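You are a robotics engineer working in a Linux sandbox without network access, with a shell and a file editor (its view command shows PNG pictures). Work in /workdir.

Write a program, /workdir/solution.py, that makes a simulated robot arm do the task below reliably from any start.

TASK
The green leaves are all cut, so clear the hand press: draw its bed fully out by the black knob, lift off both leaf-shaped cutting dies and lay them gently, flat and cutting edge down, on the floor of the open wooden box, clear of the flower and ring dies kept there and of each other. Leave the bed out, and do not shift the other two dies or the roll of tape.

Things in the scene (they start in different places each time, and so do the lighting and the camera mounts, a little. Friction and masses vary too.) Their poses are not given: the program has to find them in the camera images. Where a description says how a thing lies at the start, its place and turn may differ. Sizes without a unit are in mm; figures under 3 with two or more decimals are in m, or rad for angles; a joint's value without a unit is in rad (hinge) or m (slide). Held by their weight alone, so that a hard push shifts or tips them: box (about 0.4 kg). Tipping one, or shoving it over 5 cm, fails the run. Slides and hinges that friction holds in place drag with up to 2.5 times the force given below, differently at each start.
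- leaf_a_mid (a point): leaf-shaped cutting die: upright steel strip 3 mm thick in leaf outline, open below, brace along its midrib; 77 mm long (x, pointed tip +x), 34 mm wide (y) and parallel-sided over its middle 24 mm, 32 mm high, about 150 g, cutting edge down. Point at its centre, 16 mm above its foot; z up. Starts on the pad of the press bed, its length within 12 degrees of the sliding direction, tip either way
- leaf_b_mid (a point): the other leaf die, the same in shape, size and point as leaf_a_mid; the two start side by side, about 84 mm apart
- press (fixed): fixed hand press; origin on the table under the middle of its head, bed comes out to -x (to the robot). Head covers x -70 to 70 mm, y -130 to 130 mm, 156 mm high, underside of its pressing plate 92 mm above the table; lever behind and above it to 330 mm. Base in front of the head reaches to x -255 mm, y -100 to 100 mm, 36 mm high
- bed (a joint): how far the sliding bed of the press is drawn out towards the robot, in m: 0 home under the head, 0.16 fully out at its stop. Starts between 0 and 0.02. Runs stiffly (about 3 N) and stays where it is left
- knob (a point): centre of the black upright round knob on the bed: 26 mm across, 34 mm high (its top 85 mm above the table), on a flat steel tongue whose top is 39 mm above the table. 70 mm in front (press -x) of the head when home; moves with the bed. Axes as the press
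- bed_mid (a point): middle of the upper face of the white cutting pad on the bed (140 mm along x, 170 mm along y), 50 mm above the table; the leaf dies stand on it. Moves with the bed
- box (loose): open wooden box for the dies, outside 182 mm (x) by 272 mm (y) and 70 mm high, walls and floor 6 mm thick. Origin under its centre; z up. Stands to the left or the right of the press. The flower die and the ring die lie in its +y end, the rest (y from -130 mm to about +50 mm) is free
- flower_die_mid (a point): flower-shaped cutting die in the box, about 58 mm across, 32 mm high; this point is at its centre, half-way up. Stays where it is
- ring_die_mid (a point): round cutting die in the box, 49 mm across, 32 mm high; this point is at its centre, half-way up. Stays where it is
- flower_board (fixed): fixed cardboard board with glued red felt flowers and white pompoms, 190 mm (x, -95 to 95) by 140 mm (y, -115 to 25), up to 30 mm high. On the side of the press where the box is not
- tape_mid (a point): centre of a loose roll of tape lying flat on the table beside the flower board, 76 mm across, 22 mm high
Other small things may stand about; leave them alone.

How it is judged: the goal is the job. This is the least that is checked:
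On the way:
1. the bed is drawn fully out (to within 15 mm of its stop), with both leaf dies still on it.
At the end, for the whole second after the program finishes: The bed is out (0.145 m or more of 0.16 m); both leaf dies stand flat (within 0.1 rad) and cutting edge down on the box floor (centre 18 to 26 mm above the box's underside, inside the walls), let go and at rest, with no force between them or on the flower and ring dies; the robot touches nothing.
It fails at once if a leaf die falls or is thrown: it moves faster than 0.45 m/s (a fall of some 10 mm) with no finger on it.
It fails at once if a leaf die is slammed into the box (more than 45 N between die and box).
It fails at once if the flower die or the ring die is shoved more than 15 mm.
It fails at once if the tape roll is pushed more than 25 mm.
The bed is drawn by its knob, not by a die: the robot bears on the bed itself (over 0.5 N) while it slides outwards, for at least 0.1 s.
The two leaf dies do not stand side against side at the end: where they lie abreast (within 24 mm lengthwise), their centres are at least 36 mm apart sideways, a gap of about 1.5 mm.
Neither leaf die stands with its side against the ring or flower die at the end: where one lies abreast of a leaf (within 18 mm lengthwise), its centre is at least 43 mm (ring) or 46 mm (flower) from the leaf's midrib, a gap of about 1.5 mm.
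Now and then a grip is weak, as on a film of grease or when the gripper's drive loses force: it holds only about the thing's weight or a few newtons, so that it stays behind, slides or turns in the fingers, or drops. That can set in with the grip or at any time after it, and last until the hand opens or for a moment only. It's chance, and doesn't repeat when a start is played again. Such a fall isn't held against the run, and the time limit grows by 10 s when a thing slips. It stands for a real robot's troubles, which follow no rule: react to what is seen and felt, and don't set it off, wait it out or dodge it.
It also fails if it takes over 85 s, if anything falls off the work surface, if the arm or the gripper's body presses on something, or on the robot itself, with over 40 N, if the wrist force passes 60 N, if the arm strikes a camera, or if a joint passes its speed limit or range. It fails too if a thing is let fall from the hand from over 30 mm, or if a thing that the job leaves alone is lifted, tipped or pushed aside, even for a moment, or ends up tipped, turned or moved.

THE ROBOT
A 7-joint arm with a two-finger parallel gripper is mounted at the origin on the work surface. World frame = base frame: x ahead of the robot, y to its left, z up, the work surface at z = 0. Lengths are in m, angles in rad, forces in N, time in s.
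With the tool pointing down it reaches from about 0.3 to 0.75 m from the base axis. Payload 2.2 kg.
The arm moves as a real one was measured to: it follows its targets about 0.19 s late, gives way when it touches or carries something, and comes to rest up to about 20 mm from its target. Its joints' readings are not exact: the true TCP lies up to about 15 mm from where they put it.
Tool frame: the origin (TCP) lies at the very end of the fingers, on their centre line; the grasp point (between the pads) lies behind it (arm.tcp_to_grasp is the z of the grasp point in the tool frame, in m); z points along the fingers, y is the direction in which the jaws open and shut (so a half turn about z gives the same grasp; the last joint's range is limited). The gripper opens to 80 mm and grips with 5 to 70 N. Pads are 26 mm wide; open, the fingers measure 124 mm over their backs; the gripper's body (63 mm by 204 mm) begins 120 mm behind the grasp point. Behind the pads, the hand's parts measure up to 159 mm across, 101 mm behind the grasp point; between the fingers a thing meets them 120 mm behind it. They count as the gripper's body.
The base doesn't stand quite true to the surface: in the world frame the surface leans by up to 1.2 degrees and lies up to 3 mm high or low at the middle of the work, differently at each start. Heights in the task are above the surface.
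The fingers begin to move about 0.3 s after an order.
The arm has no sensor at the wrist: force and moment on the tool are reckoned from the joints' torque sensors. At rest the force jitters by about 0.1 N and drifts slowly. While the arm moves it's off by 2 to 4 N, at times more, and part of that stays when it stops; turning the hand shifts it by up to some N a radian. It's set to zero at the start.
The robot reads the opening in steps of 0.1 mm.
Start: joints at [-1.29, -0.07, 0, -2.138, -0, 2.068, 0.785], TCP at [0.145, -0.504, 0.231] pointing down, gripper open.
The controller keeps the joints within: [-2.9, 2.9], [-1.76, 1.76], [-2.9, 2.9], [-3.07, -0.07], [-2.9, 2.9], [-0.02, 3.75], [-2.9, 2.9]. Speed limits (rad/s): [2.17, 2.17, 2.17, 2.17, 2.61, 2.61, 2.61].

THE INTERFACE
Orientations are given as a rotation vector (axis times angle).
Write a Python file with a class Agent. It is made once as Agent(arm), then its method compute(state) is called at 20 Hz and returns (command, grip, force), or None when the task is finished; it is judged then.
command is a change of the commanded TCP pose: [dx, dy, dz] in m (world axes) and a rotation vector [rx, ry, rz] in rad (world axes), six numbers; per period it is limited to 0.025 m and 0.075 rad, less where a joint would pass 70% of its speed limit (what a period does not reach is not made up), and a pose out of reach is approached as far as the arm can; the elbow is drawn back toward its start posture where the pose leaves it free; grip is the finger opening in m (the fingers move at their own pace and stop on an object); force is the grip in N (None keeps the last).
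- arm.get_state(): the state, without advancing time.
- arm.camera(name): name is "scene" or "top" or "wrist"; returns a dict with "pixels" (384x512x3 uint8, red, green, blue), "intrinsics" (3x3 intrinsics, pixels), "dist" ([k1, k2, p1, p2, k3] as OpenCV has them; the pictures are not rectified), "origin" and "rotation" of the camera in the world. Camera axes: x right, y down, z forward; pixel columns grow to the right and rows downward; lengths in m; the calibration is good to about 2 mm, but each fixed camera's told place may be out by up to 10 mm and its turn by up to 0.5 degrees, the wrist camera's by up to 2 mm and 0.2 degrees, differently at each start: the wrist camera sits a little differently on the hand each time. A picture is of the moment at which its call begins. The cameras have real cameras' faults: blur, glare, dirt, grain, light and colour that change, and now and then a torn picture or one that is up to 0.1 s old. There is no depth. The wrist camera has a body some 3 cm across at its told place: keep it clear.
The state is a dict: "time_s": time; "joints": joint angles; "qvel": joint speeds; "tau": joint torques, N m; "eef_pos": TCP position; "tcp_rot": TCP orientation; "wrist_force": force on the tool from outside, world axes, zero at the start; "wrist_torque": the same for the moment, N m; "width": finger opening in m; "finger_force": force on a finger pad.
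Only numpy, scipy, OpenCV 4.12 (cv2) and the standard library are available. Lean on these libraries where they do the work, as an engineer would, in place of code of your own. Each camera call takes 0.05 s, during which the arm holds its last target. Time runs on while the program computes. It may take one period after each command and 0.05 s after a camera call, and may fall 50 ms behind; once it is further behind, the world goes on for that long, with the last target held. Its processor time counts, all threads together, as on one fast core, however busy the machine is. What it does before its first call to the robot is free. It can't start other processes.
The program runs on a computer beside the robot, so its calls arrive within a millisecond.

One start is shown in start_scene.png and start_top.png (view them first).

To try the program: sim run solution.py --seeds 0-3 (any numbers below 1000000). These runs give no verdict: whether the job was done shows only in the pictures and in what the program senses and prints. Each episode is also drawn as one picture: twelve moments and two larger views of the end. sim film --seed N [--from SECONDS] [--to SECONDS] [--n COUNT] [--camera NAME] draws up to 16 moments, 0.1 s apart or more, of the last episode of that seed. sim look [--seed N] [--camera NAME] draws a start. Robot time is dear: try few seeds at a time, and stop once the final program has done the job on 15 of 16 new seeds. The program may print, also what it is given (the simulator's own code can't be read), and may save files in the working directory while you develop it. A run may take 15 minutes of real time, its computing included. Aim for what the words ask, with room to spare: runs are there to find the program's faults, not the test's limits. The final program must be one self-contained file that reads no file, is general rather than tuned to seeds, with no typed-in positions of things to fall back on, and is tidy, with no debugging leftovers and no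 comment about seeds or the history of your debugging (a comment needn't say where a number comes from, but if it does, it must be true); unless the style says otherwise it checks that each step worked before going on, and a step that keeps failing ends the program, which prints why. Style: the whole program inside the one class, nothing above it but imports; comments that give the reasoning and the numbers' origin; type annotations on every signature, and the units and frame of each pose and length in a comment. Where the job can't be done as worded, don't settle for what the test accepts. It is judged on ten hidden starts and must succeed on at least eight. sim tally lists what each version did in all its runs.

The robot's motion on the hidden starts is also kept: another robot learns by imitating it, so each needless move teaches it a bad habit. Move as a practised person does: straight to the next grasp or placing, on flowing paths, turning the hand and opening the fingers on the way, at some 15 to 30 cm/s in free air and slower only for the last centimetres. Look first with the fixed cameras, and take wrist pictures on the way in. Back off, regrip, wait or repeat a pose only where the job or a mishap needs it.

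```bash
cd /workdir; ls -la; sim --help; nproc; python3 -c "import scipy,cv2,numpy;print(scipy.__version__,cv2.__version__,numpy.__version__)"; pip list 2>/dev/null
```

View /workdir/start_scene.png

View /workdir/start_top.png

```text
total 524
drwxr-xr-x  3 agent agent   4096 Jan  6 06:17 .
drwxr-xr-x 23 root  root    4096 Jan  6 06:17 ..
drwxr-xr-x  2 agent agent   4096 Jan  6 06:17 pics
-rw-r--r--  1 agent agent 227296 Jan  1  1970 start_scene.png
-rw-r--r--  1 agent agent 293050 Jan  1  1970 start_top.png
usage: sim [-h] {run,look,film,tally} ...

positional arguments:
  {run,look,film,tally}

options:
  -h, --help            show this help message and exit
4
1.16.1 4.12.0 2.3.5
```

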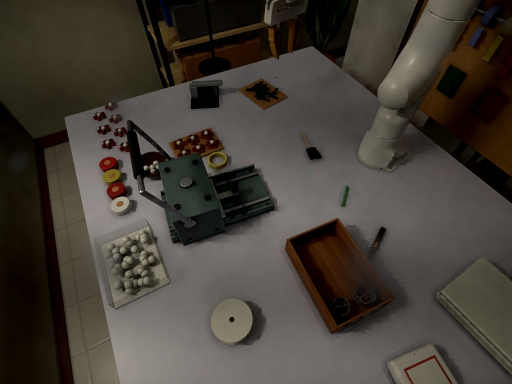

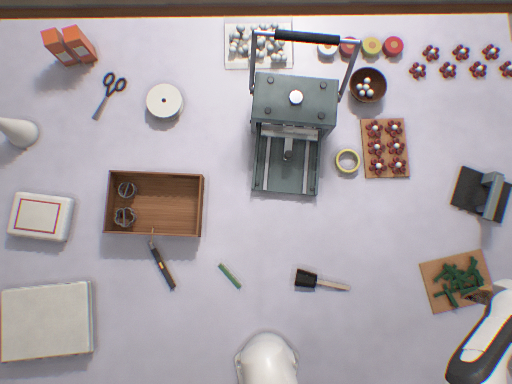

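```bash
cd /workdir; sim run --help; sim look --help; sim film --help; sim tally --help; ls pics; cat > probe.py <<'E'
import numpy as np, cv2, pickle, time, os
class Agent:
    def __init__(self, arm):
        self.arm=arm
        print([a for a in dir(arm) if not a.startswith('_')], arm.tcp_to_grasp)
        print(arm.get_state())
        d={}
        for n in ("top","scene","wrist"):
            c=arm.camera(n); d[n]=c
            print(n,{k:v for k,v in c.items() if k!='pixels'})
        os.makedirs('data',exist_ok=True)
        pickle.dump(d,open('data/start_%d.pkl'%int(time.time()*1000),'wb'))
    def compute(self,s):
        return None
E
time sim run probe.py --seeds 0-1
```

```text
usage: sim run [-h] [--seeds SEEDS] [--film] program

positional arguments:
  program

options:
  -h, --help     show this help message and exit
  --seeds SEEDS
  --film
usage: sim look [-h] [--seed SEED] [--camera CAMERA]

options:
  -h, --help       show this help message and exit
  --seed SEED
  --camera CAMERA
usage: sim film [-h] [--seed SEED] [--from START] [--to STOP] [--n N]
                [--camera CAMERA]

options:
  -h, --help       show this help message and exit
  --seed SEED
  --from START
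  --to STOP
  --n N
  --camera CAMERA
usage: sim tally [-h] [program]

positional arguments:
  program

options:
  -h, --help  show this help message and exit
seed 0: ran (1.45 s)
  peaks (forces smoothed over 0.04 s; joint_speed as a share of its limit): {'wrist_N': 0.05, 'joint_speed': 0.0}
  printed:
    ['MotionError', 'camera', 'get_state', 'tcp_to_grasp'] -0.0189
    {'time_s': 0.0, 'joints': array([-1.29000276e+00, -7.07731020e-02,  5.05099343e-06, -2.14231992e+00,
           -5.84819337e-09,  2.06776827e+00,  7.85004828e-01]), 'qvel': array([-1.36775870e-03, -3.67372832e-04, -6.95426600e-04,  7.33740807e-05,
            8.59744334e-04,  1.99310492e-03,  3.08722194e-04]), 'tau': array([ -0.08607366, -27.73538731,  -0.14336036,  23.2181976 ,
             0.56799515,   2.53584959,   0.09597457]), 'eef_pos': array([ 0.14499838, -0.50273505,  0.22943115]), 'tcp_rot': array([-2.50862565,  1.88735611,  0.00473985]), 'wrist_force': array([0., 0., 0.]), 'wrist_torque': array([-0.00162221, -0.0010493 , -0.00244006]), 'finger_force': 0.0, 'width': 0.080454}
    top {'intrinsics': array([[391.672,   0.   , 253.028],
           [  0.   , 391.672, 173.652],
           [  0.   ,   0.   ,   1.   ]]), 'dist': array([0., 0., 0., 0., 0.]), 'origin': array([0.33292925, 0.01871014, 1.19434255]), 'rotation': array([-2.10443265,  2.12786337, -0.19558232])}
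    scene {'intrinsics': array([[280.25066667,   0.        , 260.09733333],
           [  0.        , 280.25066667, 199.55866667],
           [  0.        ,   0.        ,   1.        ]]), 'dist': array([0., 0., 0., 0., 0.]), 'origin': array([0.76266194, 0.47507104, 0.86196029]), 'rotation': array([-0.66006227, -2.81947933,  0.79091355])}
    wrist {'intrinsics': array([[336.02133333,   0.        , 255.5       ],
           [  0.        , 334.96533333, 191.5       ],
           [  0.        ,   0.        ,   1.        ]]), 'dist': array([-0.05921,  0.055  ,  0.     ,  0.     ,  0.     ]), 'origin': array([ 0.14376468, -0.57189041,  0.41391491]), 'rotation': array([ 0.43132938, -3.06090172, -0.34959966])}
seed 1: ran (1.45 s)
  peaks (forces smoothed over 0.04 s; joint_speed as a share of its limit): {'wrist_N': 0.04, 'joint_speed': 0.0}
  printed:
    ['MotionError', 'camera', 'get_state', 'tcp_to_grasp'] -0.0189
    {'time_s': 0.0, 'joints': array([-1.28999954e+00, -7.07765313e-02,  5.65824313e-07, -2.14233128e+00,
            7.92377294e-07,  2.06777456e+00,  7.84998529e-01]), 'qvel': array([-0.00097983, -0.0003522 ,  0.00146692,  0.00072579,  0.00049831,
            0.00081258,  0.00076725]), 'tau': array([  0.45191869, -27.91533242,   0.42650575,  23.17598082,
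             0.58613865,   2.52165091,   0.09463202]), 'eef_pos': array([ 0.14499727, -0.50273277,  0.22942823]), 'tcp_rot': array([-2.5086286 ,  1.88734917,  0.00474094]), 'wrist_force': array([0., 0., 0.]), 'wrist_torque': array([ 0.00240787, -0.0055091 ,  0.00162992]), 'finger_force': 0.0, 'width': 0.080454}
    top {'intrinsics': array([[391.672,   0.   , 253.028],
           [  0.   , 391.672, 173.652],
           [  0.   ,   0.   ,   1.   ]]), 'dist': array([0., 0., 0., 0., 0.]), 'origin': array([0.33013298, 0.04541652, 1.21319639]), 'rotation': array([-2.07591895,  2.1661855 , -0.1905061 ])}
    scene {'intrinsics': array([[280.25066667,   0.        , 260.09733333],
           [  0.        , 280.25066667, 199.55866667],
           [  0.        ,   0.        ,   1.        ]]), 'dist': array([0., 0., 0., 0., 0.]), 'origin': array([0.7802847 , 0.46527946, 0.80783404]), 'rotation': array([-0.70185806, -2.79155424,  0.79946354])}
    wrist {'intrinsics': array([[336.02133333,   0.        , 255.5       ],
           [  0.        , 334.96533333, 191.5       ],
           [  0.        ,   0.        ,   1.        ]]), 'dist': array([-0.05921,  0.055  ,  0.     ,  0.     ,  0.     ]), 'origin': array([ 0.14376502, -0.57188754,  0.41391466]), 'rotation': array([ 0.43132925, -3.06090051, -0.34960559])}
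2 run

real	0m13.707s
user	0m0.059s
sys	0m0.017s
```

```bash
cd /workdir; rm data/*; sed -i '/print/d' probe.py; sed -i "s/c=arm.camera(n); d\[n\]=c/c=arm.camera(n); d[n]=c/" probe.py; cat probe.py; for s in 0 1 2 3 4 5 6 7 8 9 10 11; do sim run probe.py --seeds $s >/dev/null; mv data/start_1*.pkl data/s$s.pkl; done; ls data pics; cat > mont.py <<'E'
import pickle,cv2,numpy as np
for cam in ('top','scene'):
    ims=[pickle.load(open(f'data/s{i}.pkl','rb'))[cam]['pixels'][:,:,::-1] for i in range(12)]
    cv2.imwrite(f'm_{cam}.png',np.vstack([np.hstack(ims[i:i+4]) for i in (0,4,8)]))
E
python3 mont.py
```

View /workdir/m_top.png

View /workdir/m_scene.png

```text
import numpy as np, cv2, pickle, time, os
class Agent:
    def __init__(self, arm):
        self.arm=arm
        d={}
        for n in ("top","scene","wrist"):
            c=arm.camera(n); d[n]=c
        os.makedirs('data',exist_ok=True)
        pickle.dump(d,open('data/start_%d.pkl'%int(time.time()*1000),'wb'))
    def compute(self,s):
        return None
data:
s0.pkl
s1.pkl
s10.pkl
s11.pkl
s2.pkl
s3.pkl
s4.pkl
s5.pkl
s6.pkl
s7.pkl
s8.pkl
s9.pkl

pics:
```

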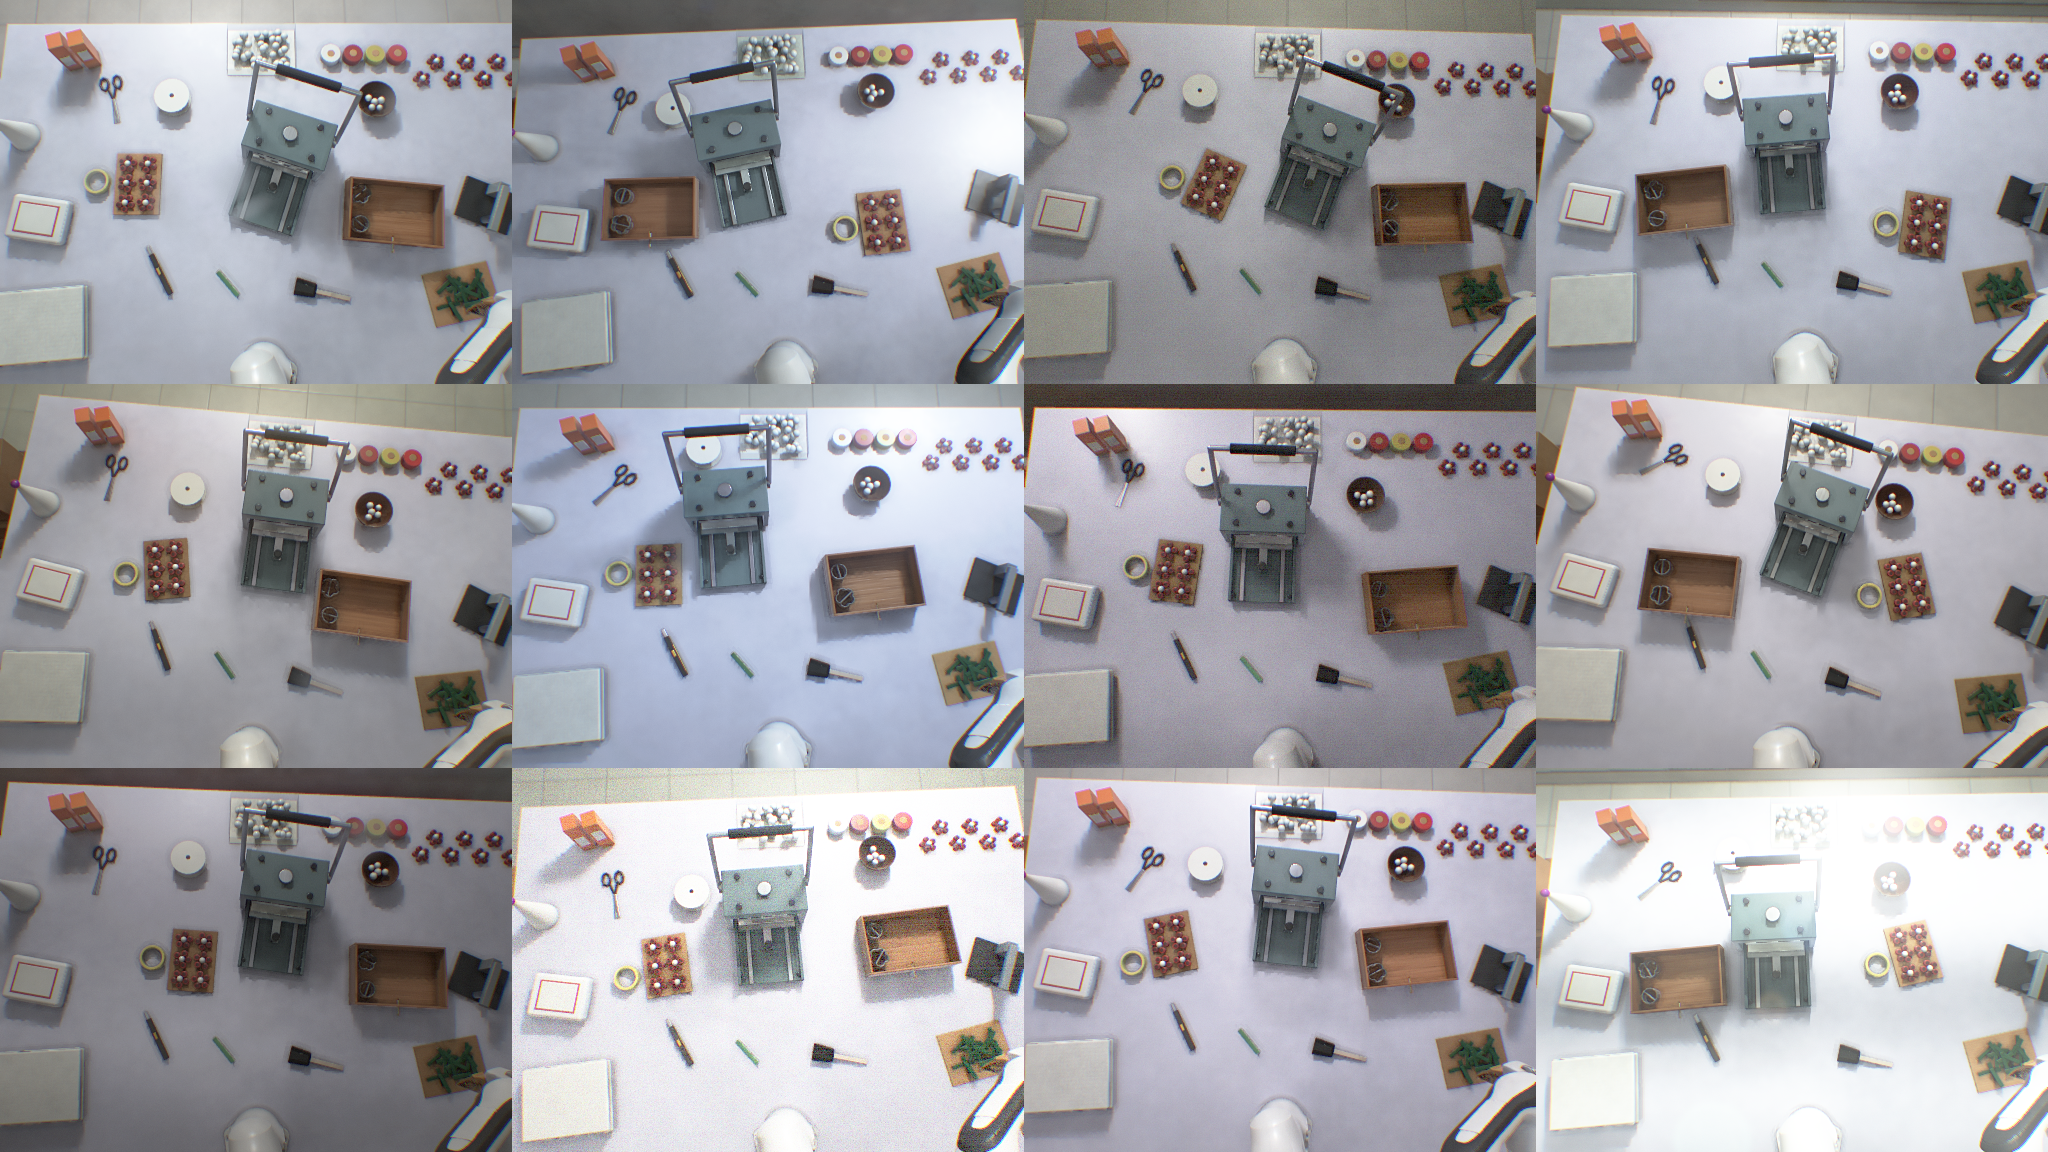

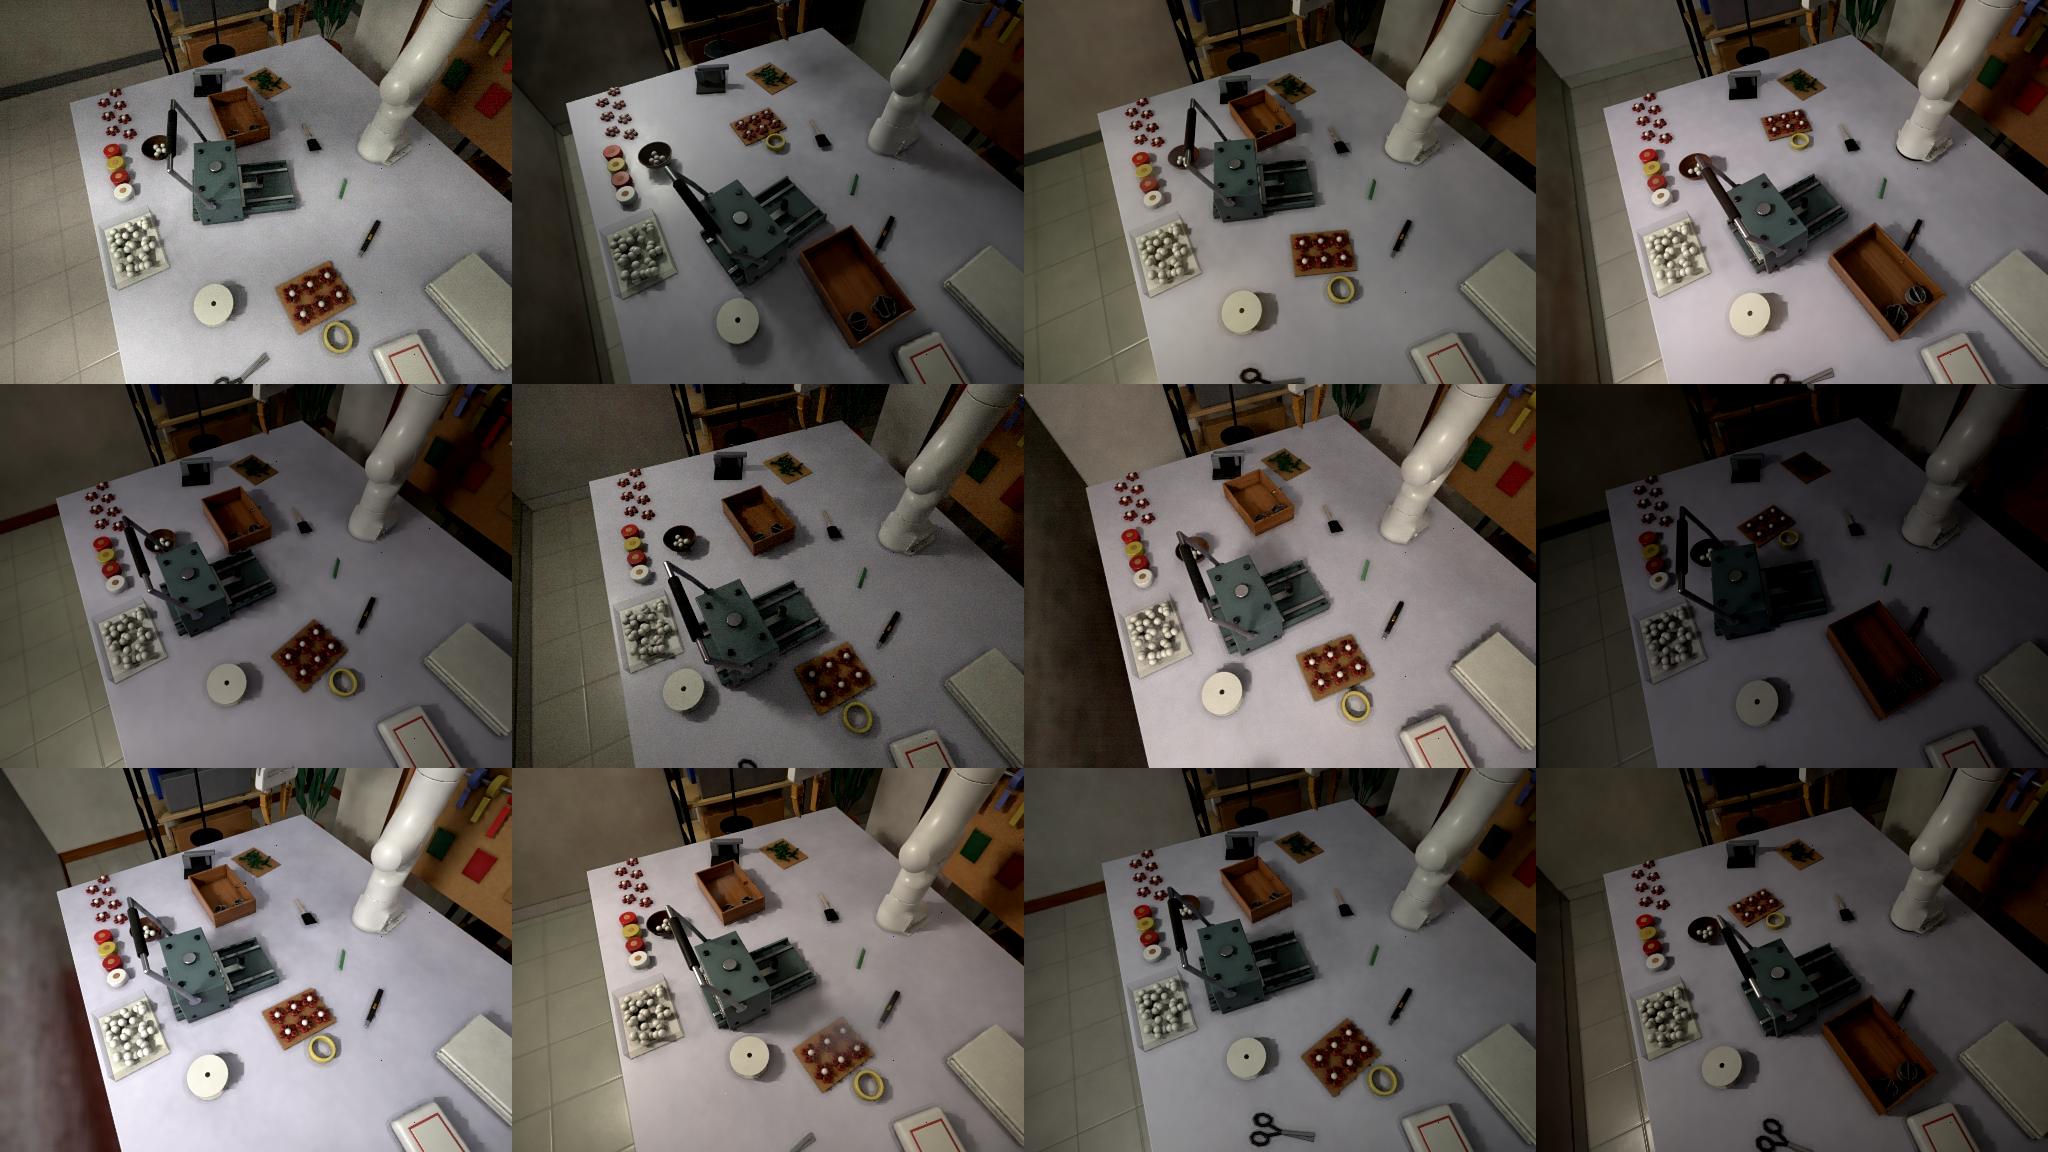

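```bash
cd /workdir; cat > mont2.py <<'E'
import pickle,cv2,numpy as np
from scipy.spatial.transform import Rotation as R
def ortho(c,z,x0,x1,y0,y1,res):
    xs=np.arange(x1,x0,-res); ys=np.arange(y1,y0,-res)
    X,Y=np.meshgrid(xs,ys,indexing='ij')
    P=np.stack([X,Y,np.full_like(X,z)],-1)-c['origin']
    Q=P@R.from_rotvec(c['rotation']).as_matrix()
    K=c['intrinsics']
    u=K[0,0]*Q[...,0]/Q[...,2]+K[0,2]; v=K[1,1]*Q[...,1]/Q[...,2]+K[1,2]
    return cv2.remap(c['pixels'],u.astype('f4'),v.astype('f4'),cv2.INTER_CUBIC)[:,:,::-1]
if __name__=='__main__':
  D=[pickle.load(open(f'data/s{i}.pkl','rb')) for i in range(12)]
  cv2.imwrite('z.png',np.vstack([np.hstack([ortho(D[i]['top'],0.036,0.3,0.9,-0.55,0.5,0.001) for i in r]) for r in ((3,10),(9,11))]))
  cv2.imwrite('w.png',np.hstack([D[i]['wrist']['pixels'][:,:,::-1] for i in range(3)]))
E
python3 mont2.py
```

View /workdir/z.png

View /workdir/w.png

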